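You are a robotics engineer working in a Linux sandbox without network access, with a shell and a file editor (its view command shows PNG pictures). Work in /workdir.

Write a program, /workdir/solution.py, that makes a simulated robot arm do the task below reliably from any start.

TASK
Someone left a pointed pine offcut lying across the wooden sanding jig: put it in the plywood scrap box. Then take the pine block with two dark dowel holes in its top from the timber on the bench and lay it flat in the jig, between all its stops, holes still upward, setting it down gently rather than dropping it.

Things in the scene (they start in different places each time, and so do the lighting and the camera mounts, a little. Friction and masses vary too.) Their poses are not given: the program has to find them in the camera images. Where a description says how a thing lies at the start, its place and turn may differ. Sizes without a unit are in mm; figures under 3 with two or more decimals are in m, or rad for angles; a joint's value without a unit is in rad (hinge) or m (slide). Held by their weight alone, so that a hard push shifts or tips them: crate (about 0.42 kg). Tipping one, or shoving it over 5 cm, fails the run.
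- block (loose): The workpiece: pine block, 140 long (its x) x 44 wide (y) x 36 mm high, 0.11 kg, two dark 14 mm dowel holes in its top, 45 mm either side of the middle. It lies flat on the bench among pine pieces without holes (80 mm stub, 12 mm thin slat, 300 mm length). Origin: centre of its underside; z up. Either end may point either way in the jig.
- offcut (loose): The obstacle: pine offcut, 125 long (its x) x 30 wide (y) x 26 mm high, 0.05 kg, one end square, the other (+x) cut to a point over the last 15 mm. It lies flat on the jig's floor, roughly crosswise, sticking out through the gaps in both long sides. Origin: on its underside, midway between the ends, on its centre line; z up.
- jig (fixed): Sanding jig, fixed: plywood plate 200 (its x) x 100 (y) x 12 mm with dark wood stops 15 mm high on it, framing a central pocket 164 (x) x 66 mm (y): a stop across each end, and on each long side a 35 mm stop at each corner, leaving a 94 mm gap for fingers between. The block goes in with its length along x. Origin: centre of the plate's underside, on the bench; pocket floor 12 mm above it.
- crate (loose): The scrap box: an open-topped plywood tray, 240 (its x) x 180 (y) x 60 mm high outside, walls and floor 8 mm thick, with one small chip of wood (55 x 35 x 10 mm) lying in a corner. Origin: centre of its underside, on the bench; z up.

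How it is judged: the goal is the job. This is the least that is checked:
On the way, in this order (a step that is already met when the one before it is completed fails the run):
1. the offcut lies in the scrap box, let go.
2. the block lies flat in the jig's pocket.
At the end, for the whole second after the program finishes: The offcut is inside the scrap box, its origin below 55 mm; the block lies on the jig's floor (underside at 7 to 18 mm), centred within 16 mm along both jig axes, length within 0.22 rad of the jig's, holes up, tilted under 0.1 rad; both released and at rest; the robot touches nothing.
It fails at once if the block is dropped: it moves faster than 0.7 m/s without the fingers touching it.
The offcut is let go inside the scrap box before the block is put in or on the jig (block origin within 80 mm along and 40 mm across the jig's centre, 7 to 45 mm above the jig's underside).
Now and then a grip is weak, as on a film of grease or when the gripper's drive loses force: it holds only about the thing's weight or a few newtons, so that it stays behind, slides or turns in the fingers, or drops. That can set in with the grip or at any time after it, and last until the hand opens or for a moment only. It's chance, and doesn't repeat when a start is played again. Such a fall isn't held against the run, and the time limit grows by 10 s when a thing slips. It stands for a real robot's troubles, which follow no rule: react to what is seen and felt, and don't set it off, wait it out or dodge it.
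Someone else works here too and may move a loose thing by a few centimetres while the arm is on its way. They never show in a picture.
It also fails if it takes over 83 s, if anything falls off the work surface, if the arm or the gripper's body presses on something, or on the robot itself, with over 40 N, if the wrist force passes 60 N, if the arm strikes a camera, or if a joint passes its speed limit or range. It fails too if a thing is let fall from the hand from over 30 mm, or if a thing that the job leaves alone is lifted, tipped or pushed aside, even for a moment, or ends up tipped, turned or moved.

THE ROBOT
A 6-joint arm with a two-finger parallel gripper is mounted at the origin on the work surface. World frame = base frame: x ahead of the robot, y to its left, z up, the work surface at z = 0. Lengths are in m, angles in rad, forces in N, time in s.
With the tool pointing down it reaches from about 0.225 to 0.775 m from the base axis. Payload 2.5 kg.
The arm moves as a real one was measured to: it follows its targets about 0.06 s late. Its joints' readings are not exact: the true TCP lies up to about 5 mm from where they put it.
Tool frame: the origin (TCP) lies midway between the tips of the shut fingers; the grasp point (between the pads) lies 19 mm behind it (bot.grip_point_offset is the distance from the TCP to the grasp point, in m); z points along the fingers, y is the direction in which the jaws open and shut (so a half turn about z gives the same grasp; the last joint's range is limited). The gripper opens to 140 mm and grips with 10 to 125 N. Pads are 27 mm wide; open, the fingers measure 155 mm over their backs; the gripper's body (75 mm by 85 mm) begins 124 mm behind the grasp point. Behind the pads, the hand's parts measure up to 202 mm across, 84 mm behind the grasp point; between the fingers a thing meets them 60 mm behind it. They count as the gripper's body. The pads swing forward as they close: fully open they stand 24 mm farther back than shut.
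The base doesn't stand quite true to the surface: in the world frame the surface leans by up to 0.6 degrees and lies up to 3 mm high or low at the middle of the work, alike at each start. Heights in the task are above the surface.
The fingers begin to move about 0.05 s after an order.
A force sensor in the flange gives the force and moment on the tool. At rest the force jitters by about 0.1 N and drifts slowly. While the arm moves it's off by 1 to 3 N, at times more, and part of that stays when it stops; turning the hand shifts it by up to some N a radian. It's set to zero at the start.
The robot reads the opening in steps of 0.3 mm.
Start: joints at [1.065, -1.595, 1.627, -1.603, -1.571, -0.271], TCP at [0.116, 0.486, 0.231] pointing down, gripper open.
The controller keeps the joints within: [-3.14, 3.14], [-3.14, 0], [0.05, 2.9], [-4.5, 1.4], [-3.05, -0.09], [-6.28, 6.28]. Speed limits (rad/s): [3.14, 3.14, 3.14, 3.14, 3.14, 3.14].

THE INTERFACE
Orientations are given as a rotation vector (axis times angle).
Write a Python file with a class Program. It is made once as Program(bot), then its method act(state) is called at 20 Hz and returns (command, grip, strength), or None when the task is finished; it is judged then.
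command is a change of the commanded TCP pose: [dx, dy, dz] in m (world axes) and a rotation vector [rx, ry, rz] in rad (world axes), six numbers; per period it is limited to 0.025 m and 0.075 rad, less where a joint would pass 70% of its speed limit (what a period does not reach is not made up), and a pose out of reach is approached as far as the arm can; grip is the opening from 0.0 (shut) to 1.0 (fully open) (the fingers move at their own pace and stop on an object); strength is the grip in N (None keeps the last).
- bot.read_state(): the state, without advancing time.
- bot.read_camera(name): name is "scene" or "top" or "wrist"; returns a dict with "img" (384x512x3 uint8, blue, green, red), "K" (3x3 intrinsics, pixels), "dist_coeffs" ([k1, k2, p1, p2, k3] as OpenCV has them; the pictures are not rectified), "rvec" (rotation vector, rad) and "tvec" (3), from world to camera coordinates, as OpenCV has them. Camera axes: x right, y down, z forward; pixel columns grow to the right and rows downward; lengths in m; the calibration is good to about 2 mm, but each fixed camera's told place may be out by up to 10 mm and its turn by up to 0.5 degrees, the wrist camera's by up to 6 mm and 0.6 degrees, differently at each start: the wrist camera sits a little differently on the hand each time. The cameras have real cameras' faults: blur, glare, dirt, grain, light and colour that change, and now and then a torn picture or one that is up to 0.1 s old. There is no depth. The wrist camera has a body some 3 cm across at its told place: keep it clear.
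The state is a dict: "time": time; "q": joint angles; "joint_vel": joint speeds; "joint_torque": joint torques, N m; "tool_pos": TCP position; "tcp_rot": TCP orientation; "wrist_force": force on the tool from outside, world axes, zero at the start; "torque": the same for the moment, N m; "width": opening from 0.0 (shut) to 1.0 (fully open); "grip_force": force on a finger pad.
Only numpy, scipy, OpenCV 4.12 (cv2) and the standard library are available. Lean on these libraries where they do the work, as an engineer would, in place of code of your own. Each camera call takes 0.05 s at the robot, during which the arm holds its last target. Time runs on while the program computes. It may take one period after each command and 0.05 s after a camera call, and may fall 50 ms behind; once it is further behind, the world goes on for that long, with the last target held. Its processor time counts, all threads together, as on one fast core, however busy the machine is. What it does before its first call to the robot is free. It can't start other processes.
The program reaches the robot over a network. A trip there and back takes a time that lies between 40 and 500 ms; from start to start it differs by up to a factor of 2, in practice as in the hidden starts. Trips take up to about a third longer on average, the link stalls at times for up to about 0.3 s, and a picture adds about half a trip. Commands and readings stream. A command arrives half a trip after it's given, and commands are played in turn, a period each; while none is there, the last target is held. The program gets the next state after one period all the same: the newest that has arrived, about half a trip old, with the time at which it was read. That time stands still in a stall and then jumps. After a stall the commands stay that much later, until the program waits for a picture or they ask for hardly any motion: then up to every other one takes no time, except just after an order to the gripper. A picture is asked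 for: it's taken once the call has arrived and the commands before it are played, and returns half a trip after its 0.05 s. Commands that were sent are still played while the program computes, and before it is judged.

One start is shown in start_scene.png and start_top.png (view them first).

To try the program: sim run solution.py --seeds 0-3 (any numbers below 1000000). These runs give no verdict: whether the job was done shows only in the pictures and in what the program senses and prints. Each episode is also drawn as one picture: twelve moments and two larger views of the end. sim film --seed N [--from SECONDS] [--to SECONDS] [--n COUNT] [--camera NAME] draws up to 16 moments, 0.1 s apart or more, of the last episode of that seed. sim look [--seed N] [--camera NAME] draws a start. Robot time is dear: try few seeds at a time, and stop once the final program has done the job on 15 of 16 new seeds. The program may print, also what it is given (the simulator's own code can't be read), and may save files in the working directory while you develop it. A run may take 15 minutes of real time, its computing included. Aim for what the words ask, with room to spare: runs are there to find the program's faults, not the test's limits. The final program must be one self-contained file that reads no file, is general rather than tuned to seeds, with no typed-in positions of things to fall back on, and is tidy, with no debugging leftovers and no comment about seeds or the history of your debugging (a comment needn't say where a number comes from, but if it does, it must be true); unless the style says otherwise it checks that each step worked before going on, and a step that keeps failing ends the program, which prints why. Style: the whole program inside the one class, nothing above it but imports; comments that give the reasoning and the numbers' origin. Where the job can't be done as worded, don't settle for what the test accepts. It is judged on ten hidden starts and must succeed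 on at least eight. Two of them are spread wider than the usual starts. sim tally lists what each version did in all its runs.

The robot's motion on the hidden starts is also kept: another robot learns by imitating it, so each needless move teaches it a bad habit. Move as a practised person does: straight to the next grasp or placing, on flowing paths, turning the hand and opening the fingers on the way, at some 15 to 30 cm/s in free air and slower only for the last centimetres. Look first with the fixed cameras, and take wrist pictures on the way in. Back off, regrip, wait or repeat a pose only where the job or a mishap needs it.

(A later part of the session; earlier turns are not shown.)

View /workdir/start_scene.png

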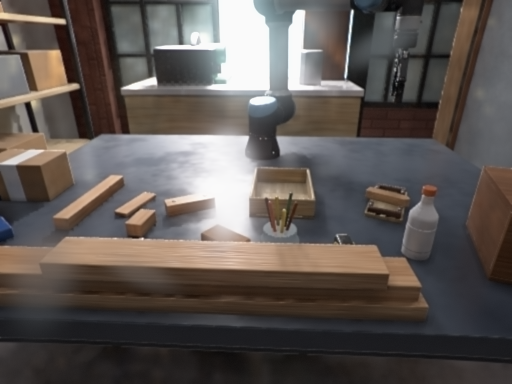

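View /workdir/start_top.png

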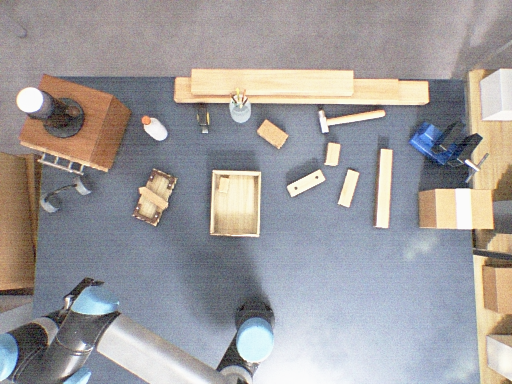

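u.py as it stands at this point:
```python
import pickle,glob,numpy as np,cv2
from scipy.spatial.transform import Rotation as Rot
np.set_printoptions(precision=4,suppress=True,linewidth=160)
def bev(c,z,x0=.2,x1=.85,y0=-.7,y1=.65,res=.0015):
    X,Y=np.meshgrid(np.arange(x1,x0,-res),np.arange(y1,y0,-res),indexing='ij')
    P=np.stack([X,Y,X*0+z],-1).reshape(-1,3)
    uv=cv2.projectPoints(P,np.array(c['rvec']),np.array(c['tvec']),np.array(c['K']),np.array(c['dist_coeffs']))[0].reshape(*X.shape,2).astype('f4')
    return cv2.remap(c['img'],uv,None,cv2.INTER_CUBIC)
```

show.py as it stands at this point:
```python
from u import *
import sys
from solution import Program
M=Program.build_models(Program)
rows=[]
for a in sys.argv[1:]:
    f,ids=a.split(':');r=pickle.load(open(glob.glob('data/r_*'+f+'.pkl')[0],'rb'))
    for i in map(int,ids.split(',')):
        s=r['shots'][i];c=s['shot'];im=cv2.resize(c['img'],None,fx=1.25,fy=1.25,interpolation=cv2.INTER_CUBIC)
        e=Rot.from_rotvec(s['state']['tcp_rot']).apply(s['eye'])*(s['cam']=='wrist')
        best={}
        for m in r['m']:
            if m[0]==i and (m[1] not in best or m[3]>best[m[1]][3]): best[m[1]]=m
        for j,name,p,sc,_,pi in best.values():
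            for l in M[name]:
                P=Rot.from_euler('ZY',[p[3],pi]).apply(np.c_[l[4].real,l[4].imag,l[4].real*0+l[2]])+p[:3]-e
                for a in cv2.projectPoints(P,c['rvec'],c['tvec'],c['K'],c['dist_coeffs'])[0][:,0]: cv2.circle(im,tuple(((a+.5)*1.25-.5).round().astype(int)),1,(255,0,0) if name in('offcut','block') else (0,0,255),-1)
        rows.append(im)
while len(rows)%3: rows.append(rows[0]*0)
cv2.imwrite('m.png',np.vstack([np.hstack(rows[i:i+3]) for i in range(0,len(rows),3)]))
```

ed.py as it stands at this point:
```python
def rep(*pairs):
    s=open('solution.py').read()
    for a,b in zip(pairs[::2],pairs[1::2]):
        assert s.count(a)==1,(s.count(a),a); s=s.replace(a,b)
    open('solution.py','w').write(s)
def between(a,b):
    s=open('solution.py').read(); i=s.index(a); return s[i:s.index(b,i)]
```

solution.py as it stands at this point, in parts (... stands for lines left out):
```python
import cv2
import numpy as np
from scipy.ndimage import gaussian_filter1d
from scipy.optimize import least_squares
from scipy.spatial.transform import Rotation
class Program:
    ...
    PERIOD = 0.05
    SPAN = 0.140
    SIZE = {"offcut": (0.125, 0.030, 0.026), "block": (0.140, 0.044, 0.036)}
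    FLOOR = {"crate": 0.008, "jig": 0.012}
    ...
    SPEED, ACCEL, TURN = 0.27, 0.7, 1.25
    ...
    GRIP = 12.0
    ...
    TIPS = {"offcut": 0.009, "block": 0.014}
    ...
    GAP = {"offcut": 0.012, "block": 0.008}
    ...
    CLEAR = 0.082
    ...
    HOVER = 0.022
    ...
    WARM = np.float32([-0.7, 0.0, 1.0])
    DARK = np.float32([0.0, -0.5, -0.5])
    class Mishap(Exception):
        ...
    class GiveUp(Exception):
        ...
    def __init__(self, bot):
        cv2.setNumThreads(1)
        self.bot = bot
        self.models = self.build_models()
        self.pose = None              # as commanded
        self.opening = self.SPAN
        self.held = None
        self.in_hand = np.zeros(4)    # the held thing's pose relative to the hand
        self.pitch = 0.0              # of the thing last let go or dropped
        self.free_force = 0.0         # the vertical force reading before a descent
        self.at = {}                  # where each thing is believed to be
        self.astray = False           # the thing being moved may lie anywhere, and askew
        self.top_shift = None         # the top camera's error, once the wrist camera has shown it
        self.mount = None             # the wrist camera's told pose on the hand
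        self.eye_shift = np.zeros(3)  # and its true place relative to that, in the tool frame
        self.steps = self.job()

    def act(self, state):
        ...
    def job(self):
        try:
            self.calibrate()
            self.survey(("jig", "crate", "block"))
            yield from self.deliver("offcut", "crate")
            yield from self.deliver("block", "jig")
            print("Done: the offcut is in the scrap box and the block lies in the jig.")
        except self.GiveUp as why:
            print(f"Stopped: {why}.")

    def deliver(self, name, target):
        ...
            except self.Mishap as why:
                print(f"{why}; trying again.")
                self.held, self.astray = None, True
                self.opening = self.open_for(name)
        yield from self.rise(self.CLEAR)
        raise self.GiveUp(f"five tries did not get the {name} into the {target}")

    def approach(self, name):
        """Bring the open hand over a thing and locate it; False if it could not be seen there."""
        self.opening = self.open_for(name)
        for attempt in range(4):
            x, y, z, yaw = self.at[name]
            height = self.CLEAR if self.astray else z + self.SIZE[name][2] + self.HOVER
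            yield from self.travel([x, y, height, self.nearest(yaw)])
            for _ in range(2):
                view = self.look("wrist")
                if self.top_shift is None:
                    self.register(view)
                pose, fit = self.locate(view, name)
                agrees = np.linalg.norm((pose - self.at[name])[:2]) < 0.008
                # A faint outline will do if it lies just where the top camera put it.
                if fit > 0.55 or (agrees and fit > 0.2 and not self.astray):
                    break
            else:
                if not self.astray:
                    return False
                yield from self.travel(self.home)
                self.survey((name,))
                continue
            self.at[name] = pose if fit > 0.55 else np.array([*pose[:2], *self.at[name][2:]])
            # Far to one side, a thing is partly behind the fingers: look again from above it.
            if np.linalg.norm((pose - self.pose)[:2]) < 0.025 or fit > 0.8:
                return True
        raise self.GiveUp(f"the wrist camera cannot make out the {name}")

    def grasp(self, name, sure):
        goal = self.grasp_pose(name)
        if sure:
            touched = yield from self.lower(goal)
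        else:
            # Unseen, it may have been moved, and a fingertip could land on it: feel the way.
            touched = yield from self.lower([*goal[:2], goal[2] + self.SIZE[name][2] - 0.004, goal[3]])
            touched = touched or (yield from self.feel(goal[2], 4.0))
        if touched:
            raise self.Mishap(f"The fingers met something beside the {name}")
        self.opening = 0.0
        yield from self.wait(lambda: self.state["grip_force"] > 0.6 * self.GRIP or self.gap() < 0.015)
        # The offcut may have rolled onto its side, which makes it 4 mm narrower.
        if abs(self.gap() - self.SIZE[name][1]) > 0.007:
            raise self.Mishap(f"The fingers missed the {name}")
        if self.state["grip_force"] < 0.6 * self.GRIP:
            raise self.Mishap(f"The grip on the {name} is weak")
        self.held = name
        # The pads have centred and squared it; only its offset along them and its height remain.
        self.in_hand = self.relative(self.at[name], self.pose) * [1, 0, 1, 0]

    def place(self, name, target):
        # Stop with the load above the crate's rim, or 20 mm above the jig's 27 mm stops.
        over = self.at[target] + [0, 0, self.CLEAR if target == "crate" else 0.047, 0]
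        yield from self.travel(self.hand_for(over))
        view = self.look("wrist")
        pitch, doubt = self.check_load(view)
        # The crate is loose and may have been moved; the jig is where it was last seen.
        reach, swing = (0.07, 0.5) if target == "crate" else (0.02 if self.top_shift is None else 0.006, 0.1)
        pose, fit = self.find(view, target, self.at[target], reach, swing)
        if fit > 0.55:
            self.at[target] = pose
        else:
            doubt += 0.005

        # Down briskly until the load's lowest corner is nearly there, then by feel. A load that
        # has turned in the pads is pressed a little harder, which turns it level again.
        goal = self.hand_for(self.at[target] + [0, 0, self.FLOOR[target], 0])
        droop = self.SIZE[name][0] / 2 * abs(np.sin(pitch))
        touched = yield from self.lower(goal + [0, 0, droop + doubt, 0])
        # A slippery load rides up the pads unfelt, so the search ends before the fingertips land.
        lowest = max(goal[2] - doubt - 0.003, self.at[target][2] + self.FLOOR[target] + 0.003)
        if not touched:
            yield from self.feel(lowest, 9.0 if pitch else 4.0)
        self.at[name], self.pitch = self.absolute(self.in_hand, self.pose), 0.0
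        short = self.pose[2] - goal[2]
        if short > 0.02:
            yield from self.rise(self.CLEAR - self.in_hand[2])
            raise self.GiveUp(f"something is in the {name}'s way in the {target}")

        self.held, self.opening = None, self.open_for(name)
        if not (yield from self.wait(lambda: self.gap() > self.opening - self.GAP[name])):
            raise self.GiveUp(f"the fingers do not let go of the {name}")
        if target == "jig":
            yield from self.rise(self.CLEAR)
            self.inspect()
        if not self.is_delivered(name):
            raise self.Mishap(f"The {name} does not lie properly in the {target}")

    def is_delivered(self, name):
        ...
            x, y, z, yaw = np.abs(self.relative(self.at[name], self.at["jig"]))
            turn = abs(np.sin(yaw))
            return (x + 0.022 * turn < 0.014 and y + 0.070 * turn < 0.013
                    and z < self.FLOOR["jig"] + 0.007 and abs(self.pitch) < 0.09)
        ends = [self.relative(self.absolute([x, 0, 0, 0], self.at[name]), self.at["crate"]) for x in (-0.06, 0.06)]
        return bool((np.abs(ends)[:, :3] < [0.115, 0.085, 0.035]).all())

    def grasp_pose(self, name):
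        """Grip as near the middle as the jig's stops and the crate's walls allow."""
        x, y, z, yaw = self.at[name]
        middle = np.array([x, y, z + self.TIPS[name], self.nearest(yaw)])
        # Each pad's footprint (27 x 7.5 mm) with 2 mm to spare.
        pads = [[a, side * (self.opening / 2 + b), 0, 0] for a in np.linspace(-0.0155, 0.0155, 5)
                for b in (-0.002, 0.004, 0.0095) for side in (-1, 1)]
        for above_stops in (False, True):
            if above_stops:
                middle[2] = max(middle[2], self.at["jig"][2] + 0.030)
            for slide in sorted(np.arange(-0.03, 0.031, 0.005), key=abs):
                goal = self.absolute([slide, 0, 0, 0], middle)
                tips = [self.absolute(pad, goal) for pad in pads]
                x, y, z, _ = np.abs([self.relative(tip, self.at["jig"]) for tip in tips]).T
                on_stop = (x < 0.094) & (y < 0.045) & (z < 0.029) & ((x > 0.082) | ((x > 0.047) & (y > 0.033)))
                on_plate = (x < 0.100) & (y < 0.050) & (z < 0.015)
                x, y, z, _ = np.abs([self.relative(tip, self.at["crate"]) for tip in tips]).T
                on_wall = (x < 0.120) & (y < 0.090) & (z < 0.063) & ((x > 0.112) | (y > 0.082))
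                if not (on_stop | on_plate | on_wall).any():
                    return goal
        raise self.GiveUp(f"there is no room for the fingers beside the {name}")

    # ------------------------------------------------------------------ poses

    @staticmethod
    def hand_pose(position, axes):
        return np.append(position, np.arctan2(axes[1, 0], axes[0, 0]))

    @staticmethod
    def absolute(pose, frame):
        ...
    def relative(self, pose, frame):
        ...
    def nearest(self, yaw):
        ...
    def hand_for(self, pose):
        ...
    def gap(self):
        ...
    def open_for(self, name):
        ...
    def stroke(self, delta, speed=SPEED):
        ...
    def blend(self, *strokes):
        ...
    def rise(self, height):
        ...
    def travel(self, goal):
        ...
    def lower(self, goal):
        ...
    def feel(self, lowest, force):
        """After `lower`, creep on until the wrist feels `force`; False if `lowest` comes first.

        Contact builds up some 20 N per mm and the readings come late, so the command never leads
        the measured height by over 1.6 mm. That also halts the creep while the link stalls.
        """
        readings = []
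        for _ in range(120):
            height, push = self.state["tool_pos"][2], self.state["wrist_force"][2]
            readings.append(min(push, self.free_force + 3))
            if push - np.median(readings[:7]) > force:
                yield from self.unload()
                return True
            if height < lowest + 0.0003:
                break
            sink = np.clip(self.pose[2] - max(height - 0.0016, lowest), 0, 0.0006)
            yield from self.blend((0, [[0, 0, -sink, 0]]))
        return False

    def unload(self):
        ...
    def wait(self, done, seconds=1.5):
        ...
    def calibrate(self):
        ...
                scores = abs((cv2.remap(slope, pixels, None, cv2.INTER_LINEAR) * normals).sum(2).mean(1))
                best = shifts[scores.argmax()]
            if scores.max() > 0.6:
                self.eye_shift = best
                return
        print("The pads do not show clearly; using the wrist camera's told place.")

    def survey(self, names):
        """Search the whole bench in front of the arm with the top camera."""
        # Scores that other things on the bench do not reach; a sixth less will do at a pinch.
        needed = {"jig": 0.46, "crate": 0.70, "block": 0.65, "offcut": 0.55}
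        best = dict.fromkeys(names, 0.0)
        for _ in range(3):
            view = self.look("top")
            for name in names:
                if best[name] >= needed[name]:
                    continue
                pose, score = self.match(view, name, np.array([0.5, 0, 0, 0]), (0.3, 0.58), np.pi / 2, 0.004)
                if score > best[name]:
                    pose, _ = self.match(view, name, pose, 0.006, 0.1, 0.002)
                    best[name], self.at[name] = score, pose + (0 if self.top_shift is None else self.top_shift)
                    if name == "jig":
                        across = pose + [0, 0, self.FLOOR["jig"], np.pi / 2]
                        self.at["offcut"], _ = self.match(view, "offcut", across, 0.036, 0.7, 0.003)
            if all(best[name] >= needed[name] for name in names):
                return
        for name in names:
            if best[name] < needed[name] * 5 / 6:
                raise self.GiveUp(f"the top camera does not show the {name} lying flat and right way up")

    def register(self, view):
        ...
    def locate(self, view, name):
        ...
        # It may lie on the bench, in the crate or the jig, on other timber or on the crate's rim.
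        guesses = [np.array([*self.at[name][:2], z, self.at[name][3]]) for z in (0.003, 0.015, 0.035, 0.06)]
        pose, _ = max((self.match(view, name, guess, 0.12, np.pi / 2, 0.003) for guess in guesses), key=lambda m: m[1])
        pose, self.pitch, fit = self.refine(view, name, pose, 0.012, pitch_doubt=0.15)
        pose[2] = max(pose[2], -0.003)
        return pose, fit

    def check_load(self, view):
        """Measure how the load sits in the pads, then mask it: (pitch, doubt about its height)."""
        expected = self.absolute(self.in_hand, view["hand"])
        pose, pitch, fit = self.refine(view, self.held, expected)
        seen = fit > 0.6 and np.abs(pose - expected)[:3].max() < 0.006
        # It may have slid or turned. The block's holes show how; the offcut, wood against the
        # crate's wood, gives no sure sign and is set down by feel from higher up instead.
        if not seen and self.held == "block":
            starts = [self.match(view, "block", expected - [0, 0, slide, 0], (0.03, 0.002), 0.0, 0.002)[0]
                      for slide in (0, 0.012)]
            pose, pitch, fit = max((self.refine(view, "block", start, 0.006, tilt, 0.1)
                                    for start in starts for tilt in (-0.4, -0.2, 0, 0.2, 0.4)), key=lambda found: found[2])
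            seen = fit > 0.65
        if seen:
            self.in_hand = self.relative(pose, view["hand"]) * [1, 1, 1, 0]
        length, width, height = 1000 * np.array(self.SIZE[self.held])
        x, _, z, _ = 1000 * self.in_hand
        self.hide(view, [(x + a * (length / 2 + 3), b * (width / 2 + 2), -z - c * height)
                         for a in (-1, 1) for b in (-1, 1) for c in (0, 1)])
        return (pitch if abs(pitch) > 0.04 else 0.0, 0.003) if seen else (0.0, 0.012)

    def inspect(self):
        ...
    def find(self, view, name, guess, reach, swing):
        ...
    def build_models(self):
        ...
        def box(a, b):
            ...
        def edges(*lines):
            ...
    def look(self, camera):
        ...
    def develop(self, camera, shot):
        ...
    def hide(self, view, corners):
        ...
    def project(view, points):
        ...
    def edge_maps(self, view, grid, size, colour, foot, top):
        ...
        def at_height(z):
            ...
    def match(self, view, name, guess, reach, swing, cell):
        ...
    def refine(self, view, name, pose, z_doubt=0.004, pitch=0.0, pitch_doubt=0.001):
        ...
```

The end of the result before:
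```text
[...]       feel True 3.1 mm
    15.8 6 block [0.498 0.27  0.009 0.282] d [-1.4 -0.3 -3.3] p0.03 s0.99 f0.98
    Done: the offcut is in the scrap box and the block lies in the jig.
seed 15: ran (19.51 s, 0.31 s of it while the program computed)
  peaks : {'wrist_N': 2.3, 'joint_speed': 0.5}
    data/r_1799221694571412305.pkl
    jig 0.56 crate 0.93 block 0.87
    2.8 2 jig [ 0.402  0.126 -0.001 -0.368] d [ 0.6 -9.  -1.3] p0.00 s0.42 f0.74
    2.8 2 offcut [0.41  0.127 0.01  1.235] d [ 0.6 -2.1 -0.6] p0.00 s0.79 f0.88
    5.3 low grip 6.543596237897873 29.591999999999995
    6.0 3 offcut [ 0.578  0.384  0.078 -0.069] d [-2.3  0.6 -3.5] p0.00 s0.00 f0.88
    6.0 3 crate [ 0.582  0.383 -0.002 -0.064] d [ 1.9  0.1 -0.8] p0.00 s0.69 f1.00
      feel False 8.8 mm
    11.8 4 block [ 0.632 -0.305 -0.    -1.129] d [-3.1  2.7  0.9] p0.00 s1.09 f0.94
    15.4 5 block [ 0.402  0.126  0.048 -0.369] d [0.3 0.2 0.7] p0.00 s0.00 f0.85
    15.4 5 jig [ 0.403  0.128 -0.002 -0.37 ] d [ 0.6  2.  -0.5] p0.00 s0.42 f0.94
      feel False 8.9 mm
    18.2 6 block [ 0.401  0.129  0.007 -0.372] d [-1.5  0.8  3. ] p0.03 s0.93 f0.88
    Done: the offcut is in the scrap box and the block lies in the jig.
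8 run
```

```bash
cd /workdir; python3 -c "
from u import *
for f,a,b in(('61703601',13.6,14.7),('71412305',5.1,7.9),('71412305',16.0,17.4),('53271438',7.2,8.4),('02784272',5.8,6.6)):
 q=pickle.load(open(glob.glob('data/r_*'+f+'.pkl')[0],'rb'));print(f)
 print(' | '.join('%.1f g%.1f f%.1f'%(st['tool_pos'][2]*1e3,st['grip_force'],st['wrist_force'][2]) for st,p,o,h in q['log'] if a<st['time']<b))
"; python3 show.py 61703601:4,5,6 71412305:3,5,6 03462318:4,5,6
```

View /workdir/m.png

```text
61703601
32.8 g11.9 f-2.1 | 32.7 g11.9 f-1.6 | 32.4 g11.9 f-2.0 | 31.8 g11.9 f-1.7 | 31.2 g11.9 f-1.5 | 30.7 g11.9 f-1.4 | 30.1 g12.1 f-0.0 | 29.7 g12.3 f0.5 | 29.1 g12.4 f0.4 | 28.6 g12.6 f0.7 | 28.1 g12.7 f0.7 | 27.6 g12.8 f0.2 | 27.1 g13.0 f0.4 | 26.6 g13.2 f0.1 | 26.1 g13.3 f0.0 | 25.6 g13.5 f-0.3 | 25.1 g13.6 f0.7 | 24.7 g13.8 f0.6 | 24.3 g13.9 f0.5 | 24.2 g14.0 f1.0 | 24.2 g0.1 f-0.2 | 24.1 g0.0 f-0.3
71412305
91.0 g12.3 f1.0 | 91.0 g12.3 f1.2 | 91.0 g12.3 f0.2 | 91.0 g10.7 f0.7 | 91.0 g6.5 f0.1 | 91.0 g6.1 f1.8 | 91.0 g6.0 f0.6 | 91.0 g6.0 f-0.2 | 91.0 g6.0 f0.6 | 90.9 g6.0 f-2.1 | 90.8 g6.0 f-0.5 | 90.7 g6.0 f-0.1 | 90.8 g6.0 f-0.3 | 90.7 g6.0 f-0.3 | 89.6 g6.0 f0.3 | 89.7 g6.0 f-0.1 | 89.5 g6.0 f0.8 | 88.4 g6.0 f2.1 | 85.4 g6.0 f2.0 | 80.7 g6.0 f1.7 | 75.7 g6.0 f0.4 | 70.7 g6.0 f-0.1 | 65.8 g6.0 f1.2 | 61.0 g6.0 f-0.4 | 56.1 g6.0 f0.1 | 51.3 g6.0 f1.0 | 46.4 g6.0 f0.1 | 41.6 g6.0 f1.5 | 36.7 g6.0 f0.7 | 31.9 g6.0 f-0.4 | 27.1 g6.0 f0.2 | 23.3 g6.0 f1.0 | 21.4 g6.0 f-0.5 | 21.1 g6.0 f0.6 | 21.2 g6.0 f0.6 | 21.1 g6.0 f0.7 | 20.6 g6.0 f0.3 | 20.0 g6.0 f0.4 | 19.6 g6.0 f0.7 | 19.2 g6.0 f0.6 | 18.7 g6.0 f0.3 | 18.2 g6.0 f0.5 | 17.8 g6.0 f0.5 | 17.4 g6.0 f0.6 | 16.9 g6.0 f1.6 | 16.4 g6.0 f0.8 | 15.9 g6.0 f1.3 | 15.5 g6.0 f1.7 | 15.1 g6.1 f1.6 | 14.7 g6.2 f1.9 | 14.2 g6.1 f2.3
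71412305
26.8 g12.9 f-0.1 | 26.4 g12.9 f0.1 | 26.4 g12.9 f0.3 | 26.2 g12.9 f0.3 | 25.7 g12.9 f-0.2 | 25.1 g12.9 f0.1 | 24.7 g12.9 f0.0 | 24.3 g12.9 f-0.2 | 23.8 g12.9 f-0.2 | 23.3 g12.9 f-0.2 | 22.9 g13.1 f1.6 | 22.5 g13.2 f1.8 | 22.1 g13.3 f1.7 | 21.6 g13.5 f2.9 | 21.2 g13.6 f3.0 | 20.8 g13.8 f2.8 | 20.4 g13.9 f3.2 | 20.0 g14.1 f2.4 | 19.6 g14.2 f2.5 | 19.1 g14.4 f2.6 | 18.7 g14.6 f3.0 | 18.3 g14.7 f2.3 | 17.9 g14.9 f2.4 | 17.7 g15.0 f2.3 | 17.6 g15.0 f2.1 | 17.6 g15.0 f1.7 | 17.6 g0.0 f0.6 | 17.5 g0.0 f0.5
53271438
32.8 g12.1 f-0.5 | 28.0 g12.1 f-0.4 | 23.4 g12.1 f-0.4 | 20.3 g12.1 f-1.1 | 19.1 g12.1 f-0.8 | 18.9 g12.1 f0.5 | 18.7 g12.1 f0.2 | 18.2 g12.1 f-0.2 | 17.7 g12.1 f-0.5 | 17.2 g12.1 f-0.4 | 16.7 g12.1 f-0.2 | 16.2 g12.1 f-0.6 | 15.7 g12.2 f1.1 | 15.3 g12.3 f0.8 | 14.8 g12.5 f1.7 | 14.3 g12.6 f1.4 | 13.9 g12.8 f1.8 | 13.5 g12.9 f1.6 | 13.0 g13.1 f1.7 | 12.5 g13.2 f2.2 | 12.1 g13.3 f2.0 | 11.7 g13.5 f2.4 | 11.2 g13.6 f2.6
02784272
91.0 g12.1 f-0.1 | 91.0 g12.1 f-0.5 | 91.0 g10.3 f-0.6 | 91.0 g5.9 f-1.8 | 91.0 g16.1 f-0.2 | 91.0 g16.1 f-1.1 | 90.9 g16.1 f0.1 | 90.9 g16.1 f-0.5 | 90.9 g16.1 f0.1 | 90.8 g16.1 f-0.0 | 90.9 g16.1 f-0.5 | 90.8 g16.1 f-1.0
```

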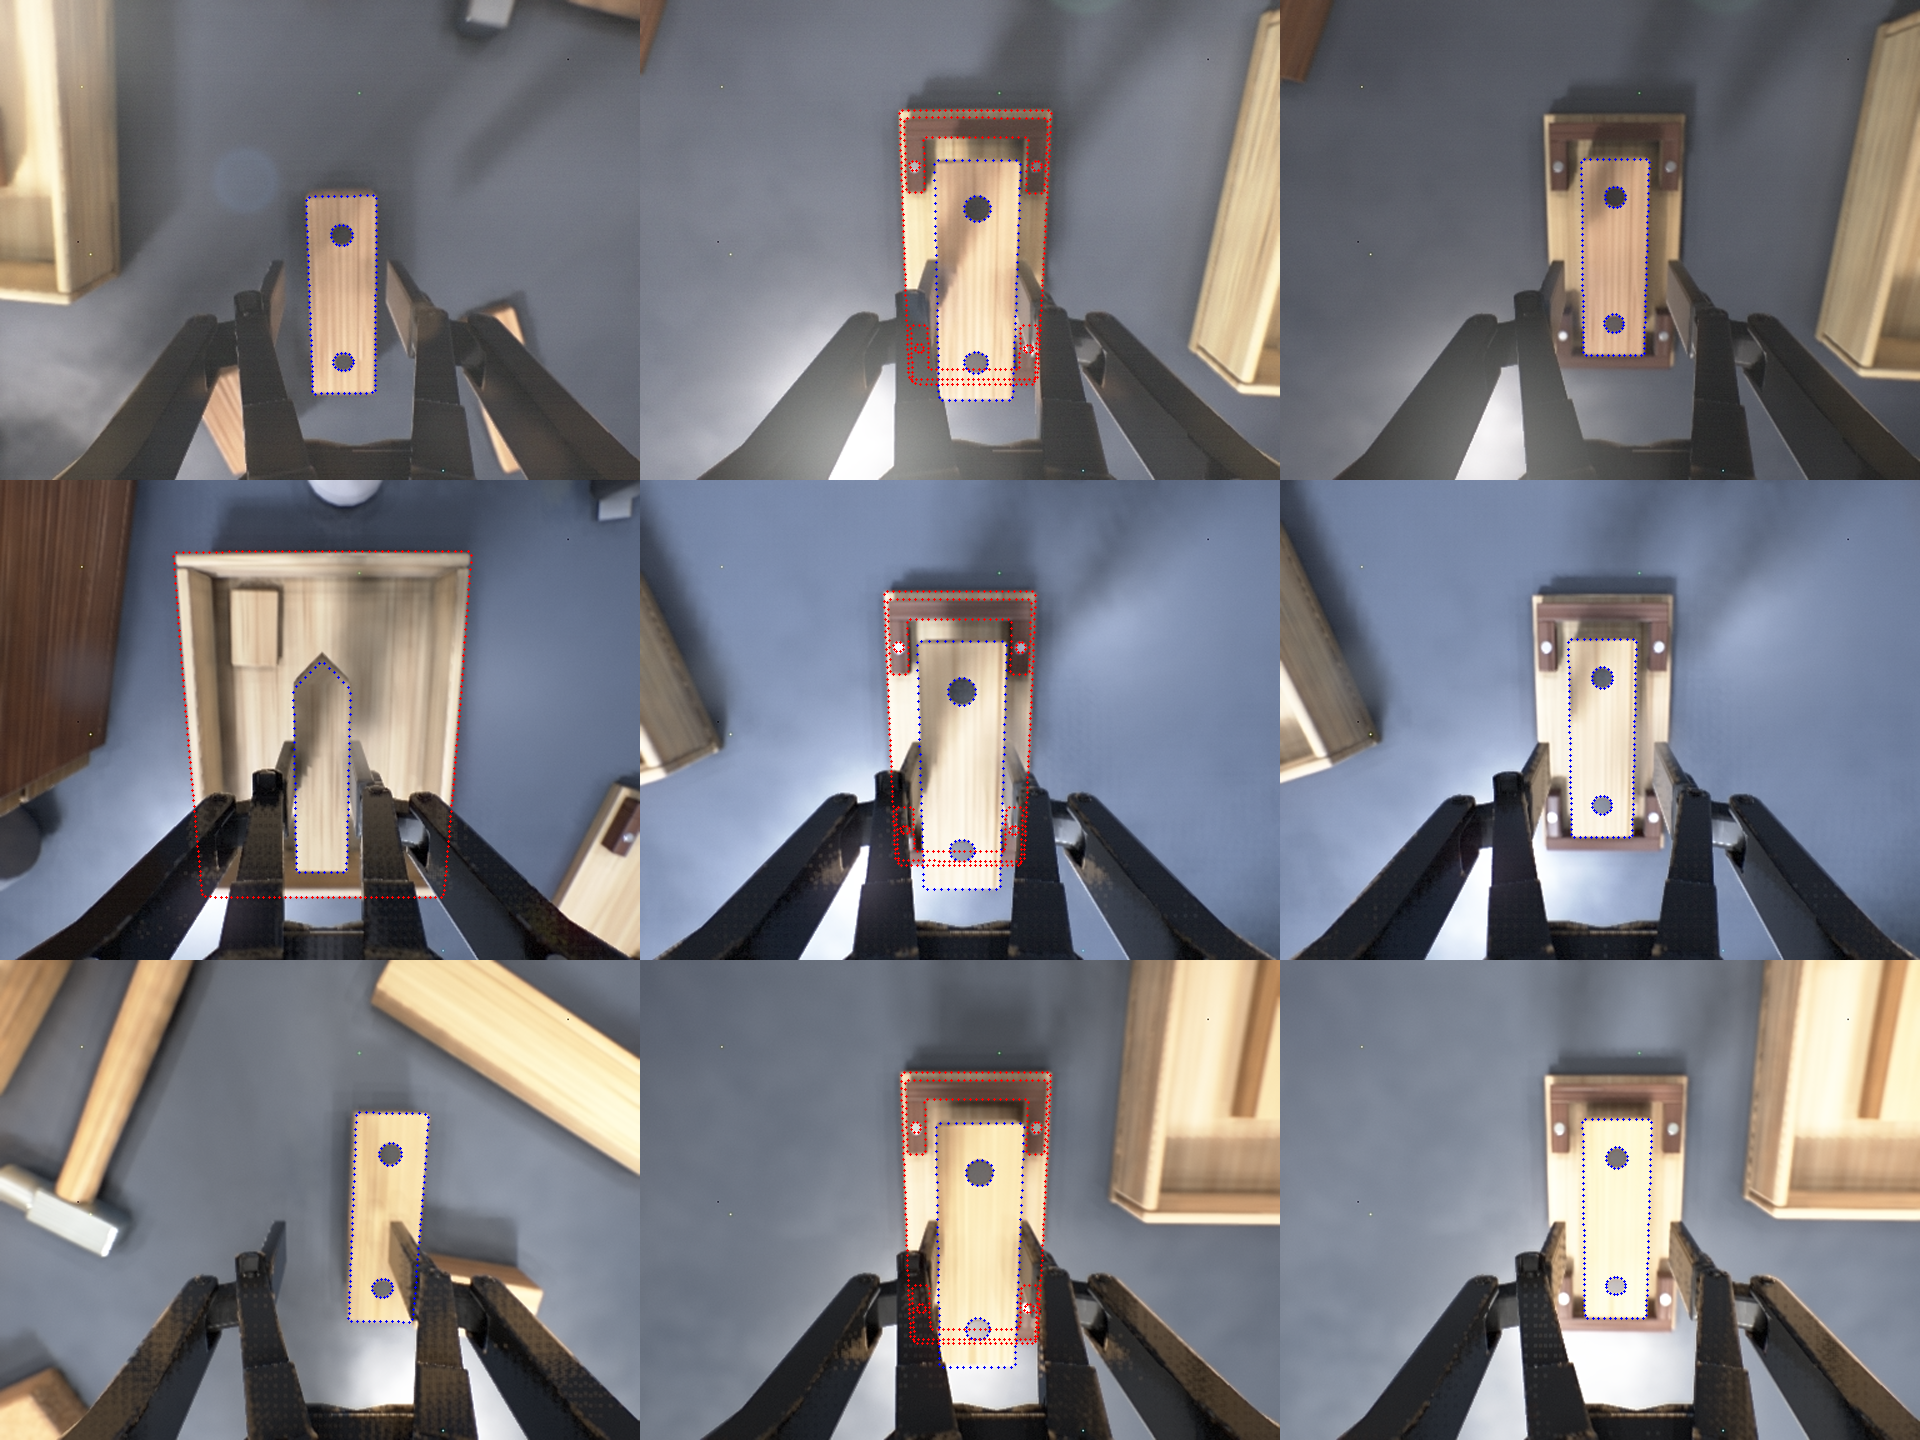

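```bash
cd /workdir; python3 - <<'E'
from ed import *
rep(between('    def approach(','    def grasp('),'''    def approach(self, name):
        """Bring the open hand over a thing and locate it; False if it could not be seen there."""
        self.opening = self.open_for(name)
        spot, misses = self.at[name], 0
        yield from self.hover(name, spot)
        for _ in range(6):
            self.close_up = self.look("wrist")
            if self.top_shift is None:
                self.register(self.close_up)
                spot = self.at[name]
            pose, fit = self.locate(self.close_up, name, spot)
            aside = np.linalg.norm((pose - self.pose)[:2])
            if fit > (0.55 if aside < 0.025 else 0.7):
                self.at[name] = pose
                return True
            # A faint outline will do if it lies just where the top camera put it.
            if misses and not self.astray and fit > 0.2 and np.linalg.norm((pose - self.at[name])[:2]) < 0.008:
                return True
            if fit > 0.4 and aside > 0.025:
                # Off to one side it is partly behind the fingers: look from above it.
                spot = pose
                yield from self.hover(name, spot)
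                continue
            misses += 1
            if misses == 2 and self.astray:
                # The arm hides this part of the bench from the top camera, but not from its start.
                yield from self.travel(self.home)
                self.survey((name,), self.at[name][:2], 0.2)
                spot = self.at[name]
                yield from self.hover(name, spot)
            elif misses == 3 and not self.astray:
                return False
        raise self.GiveUp(f"the wrist camera does not show the {name} lying flat and right way up")

    def hover(self, name, spot):
        height = spot[2] + self.SIZE[name][2] + self.HOVER
        yield from self.travel([*spot[:2], max(height, self.CLEAR) if self.astray else height, self.nearest(spot[3])])

''',
'''        goal = self.grasp_pose(name)
''','''        goal, self.opening = self.plan_grasp(name)
''',
between('    def grasp_pose','    # ------------------------------------------------------------------ poses'),'''    def plan_grasp(self, name):
        """The hand's pose and opening: as near the thing's middle as leaves room for the fingers."""
        x, y, z, yaw = self.at[name]
        slides = sorted(np.arange(-0.03, 0.031, 0.005), key=abs)
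        full, tight = self.open_for(name), self.SIZE[name][1] + 0.009
        # As a last resort, grip by the top with the fingertips 3 mm above the jig's stops.
        tips = z + self.TIPS[name]
        options = []
        for height in (tips, max(tips, min(self.at["jig"][2] + 0.030, tips + 0.009))):
            for slide in slides:
                goal = self.absolute([slide, 0, 0, 0], [x, y, height, self.nearest(yaw)])
                for opening in (full, tight):
                    # Each pad's footprint (27 x 7.5 mm) with 2 mm to spare.
                    pads = np.array([self.absolute([a, side * (opening / 2 + b), 0, 0], goal)
                                     for a in np.linspace(-0.0155, 0.0155, 7)
                                     for b in (0, 0.005, 0.0095) for side in (-1, 1)])
                    if not self.hits_fixture(pads):
                        options.append((self.count_timber(name, pads), goal, opening))
                        if options[-1][0] < 2:
                            return goal, opening
        if not options:
            raise self.GiveUp(f"there is no room for the fingers beside the {name}")
        return min(options, key=lambda option: option[0])[1:]

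    def hits_fixture(self, points):
        """Whether any of the points lies in the jig's stops or plate, or in the crate's walls."""
        x, y, z, _ = np.abs([self.relative(point, self.at["jig"]) for point in points]).T
        stop = (x < 0.094) & (y < 0.045) & (z < 0.029) & ((x > 0.082) | ((x > 0.047) & (y > 0.033)))
        plate = (x < 0.100) & (y < 0.050) & (z < 0.015)
        x, y, z, _ = np.abs([self.relative(point, self.at["crate"]) for point in points]).T
        wall = (x < 0.120) & (y < 0.090) & (z < 0.063) & ((x > 0.112) | (y > 0.082))
        return (stop | plate | wall).any()

    def count_timber(self, name, points):
        """How many of the points, beside a thing on the bench, seem to lie in other timber.

        The wrist picture decides; where the fingers hide a point, the first top picture does.
        """
        pose = self.at[name]
        for fixture, extent in (("jig", (0.10, 0.05)), ("crate", (0.12, 0.09))):
            if (abs(self.relative(pose, self.at[fixture])[:2]) < extent).all():
                return 0
        top, block_then = self.overview
        shift = np.zeros(4) if self.top_shift is None else self.top_shift
        near, shown = self.is_wood(self.close_up, name, pose, points)
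        far, _ = self.is_wood(top, "block", block_then, points - shift)
        # Where the block itself lay, seen at a slant, is no obstacle.
        far &= [(abs(self.relative(point - shift, block_then)[:2]) > (0.080, 0.032)).any() for point in points]
        return np.where(shown, near, far).sum()

    def is_wood(self, view, name, pose, points):
        """For each point: is its colour nearer the thing's than the bench's, and is it in sight?"""
        def sample(places):
            pixels = self.project(view, np.array(places)[None, :, :3])
            return (cv2.remap(view["img"], pixels, None, cv2.INTER_LINEAR)[0] @ self.WARM,
                    cv2.remap(view["free"], pixels, None, cv2.INTER_NEAREST)[0] > 0)

        wood, _ = sample([self.absolute([x, 0, self.SIZE[name][2], 0], pose) for x in np.linspace(-0.03, 0.03, 9)])
        ring, free = sample([pose + [0.085 * np.cos(a), 0.085 * np.sin(a), 0, 0] for a in np.arange(0, 6.28, 0.1)])
        bench = np.percentile(ring[free], 35) if free.any() else 0
        colour, free = sample(points)
        return colour > (np.median(wood) + bench) / 2, free

''',
between('    def survey(','    def check_load'),'''    def survey(self, names, centre, reach):
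        """Search a part of the bench with the top camera; returns the picture."""
        # Scores that other things on the bench do not reach; a sixth less will do at a pinch.
        needed = {"jig": 0.46, "crate": 0.70, "block": 0.65, "offcut": 0.55}
        best = dict.fromkeys(names, 0.0)
        for _ in range(3):
            view = self.look("top")
            for name in (name for name in names if best[name] < needed[name]):
                pose, score = self.match(view, name, np.array([*centre, 0, 0]), reach, np.pi / 2, 0.004)
                if score > best[name]:
                    pose, _ = self.match(view, name, pose, 0.006, 0.1, 0.002)
                    best[name], self.at[name] = score, pose + (0 if self.top_shift is None else self.top_shift)
            if all(best[name] >= needed[name] for name in names):
                break
        for name in names:
            if best[name] < needed[name] * 5 / 6:
                raise self.GiveUp(f"the top camera does not show the {name} lying flat and right way up")
        return view

    def register(self, view):
        """The jig is fixed, so the two cameras' disagreement about it corrects all other places."""
        pose, fit = self.find(view, "jig", self.at["jig"], 0.03, 0.1)
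        if fit > 0.5:
            self.top_shift = (pose - self.at["jig"]) * [1, 1, 1, 0]
            self.at = {name: place + self.top_shift for name, place in self.at.items()} | {"jig": pose}

    def locate(self, view, name, spot):
        """A loose thing in a wrist picture: near the spot, or after a mishap anywhere in sight."""
        if self.astray:
            # It may lie on the bench, in the crate or the jig, on other timber or on the crate's rim.
            pose, score = max((self.match(view, name, np.array([*spot[:2], z, spot[3]]), 0.12, np.pi / 2, 0.003)
                               for z in (0.003, 0.015, 0.035, 0.06)), key=lambda found: found[1])
            pose, self.pitch, fit = self.refine(view, name, pose, 0.012, pitch_doubt=0.15)
            if abs(self.pitch) < 0.06:
                pose, _, fit = self.refine(view, name, pose, 0.012)
            pose[2] = max(pose[2], self.at["jig"][2] - 0.002)
        else:
            pose, score = self.match(view, name, spot, 0.06, 0.7, 0.002)
            pose, _, fit = self.refine(view, name, pose)
        # Other timber can fit well in the parts that show, but scores at most half without the holes.
        return pose, min(fit, score)

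''',
'''            self.survey(("jig", "crate", "block"))
''','''            # All of the bench ahead that the arm can reach; the offcut lies roughly across the jig.
            view = self.survey(("jig", "crate", "block"), (0.5, 0.0), (0.3, 0.58))
            across = self.at["jig"] + [0, 0, self.FLOOR["jig"], np.pi / 2]
            self.at["offcut"], _ = self.match(view, "offcut", across, 0.036, 0.7, 0.003)
            self.overview = view, self.at["block"]
''',
'''        self.top_shift = None  ''','''        self.overview = None          # the first top picture, and the block's pose in it
        self.close_up = None          # the last wrist picture before a grasp
        self.top_shift = None  ''',
between('        readings = []','            if height <'),'''        readings, squeeze = [], self.state["grip_force"]
        for _ in range(120):
            height, push = self.state["tool_pos"][2], self.state["wrist_force"][2]
            readings.append(min(push, self.free_force + 3))
            push -= np.median(readings[:7])
            # A slippery load pushes back with only 2 N or so, but wedges the pads as it rides up.
            if push > force or (push > force / 3 and self.state["grip_force"] > squeeze + force / 8):
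                yield from self.unload()
                return True
''',
'''        # A slippery load rides up the pads unfelt, so the search ends before the fingertips land.
''','''        # Should the touch go unfelt, the search ends before the fingertips land.
''',
'''        self.held, self.opening = None, self.open_for(name)
''','''        self.held, self.opening = None, self.open_for(name)
''')
E
cat > t6.py <<'E'
from u import *
from solution import Program
import time
out=[]
for f in sorted(glob.glob('data/r_17992215*')+glob.glob('data/r_17992216*')):
    p=Program(None);r=pickle.load(open(f,'rb'));V=[]
    for s in r['shots'][:5]:
        p.state=s['state'];p.eye_shift=s['eye'];V.append(p.develop(s['cam'],s['shot']))
    a=r['shots'][2]['at'];s=r['shots'][4];p.at=dict(s['at']);p.pose=s['pose'];p.top_shift=(p.at['jig']-a['jig'])*[1,1,1,0]
    p.overview=V[1],a['block'];p.close_up=V[4]
    p.at['block'],fit=p.locate(V[4],'block',p.at['block']);t=time.time()
    g,o=p.plan_grasp('block');print(f[-12:],fit,p.relative(g,p.at['block']),o,time.time()-t)
    b=p.at['block'];pts=np.array([p.absolute([x,y,.014,0],b) for x in np.arange(-.07,.07,.005) for y in np.r_[np.arange(.03,.08,.005),-np.arange(.03,.08,.005)]])
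    w=np.array([p.count_timber('block',q[None]) for q in pts[::1]])
    im=V[4]['img'].astype('u1')
    for q,k in zip(p.project(V[4],pts[:,:3]),w): cv2.circle(im,tuple(q.astype(int)),1,(0,0,255) if k else (0,160,0),-1)
    out.append(im[60:,70:-70])
while len(out)%5: out.append(out[0]*0)
cv2.imwrite('m.png',np.vstack([np.hstack(out[i:i+5]) for i in range(0,len(out),5)]))
E
OMP_NUM_THREADS=1 python3 t6.py
```

View /workdir/m.png

```text
55867380.pkl 1.0000000000000002 [ 0.     0.     0.014 -0.   ] 0.06 0.006564617156982422
43569598.pkl 0.9873909950256348 [0.     0.     0.014  3.1416] 0.06 0.003520965576171875
62627826.pkl 1.0000000000000002 [ 0.     0.     0.014 -0.   ] 0.06 0.006618976593017578
52394602.pkl 0.8945945501327515 [ 0.     0.     0.014 -0.   ] 0.06 0.004029750823974609
02532145.pkl 1.0000000000000002 [0.    0.    0.014 0.   ] 0.06 0.005126476287841797
83467750.pkl 0.8726741075515747 [0.    0.    0.014 0.   ] 0.06 0.003687620162963867
02784272.pkl 1.0000000000000002 [0.    0.    0.014 0.   ] 0.06 0.006114482879638672
53271438.pkl 0.9508348107337952 [0.     0.     0.014  3.1416] 0.06 0.003588438034057617
61703601.pkl 0.9714417457580566 [0.    0.    0.014 0.   ] 0.06 0.006071567535400391
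23773628.pkl 0.9944134078212291 [0.    0.    0.014 0.   ] 0.06 0.006628990173339844
64900289.pkl 1.0000000000000002 [ 0.     0.     0.014 -0.   ] 0.06 0.003901243209838867
03462318.pkl 0.8243754731264195 [ 0.     0.     0.014 -0.   ] 0.06 0.006049156188964844
67633139.pkl 0.9671812057495117 [0.    0.    0.014 0.   ] 0.06 0.006070613861083984
71412305.pkl 0.9402173913043479 [0.    0.    0.014 0.   ] 0.06 0.0057222843170166016
```

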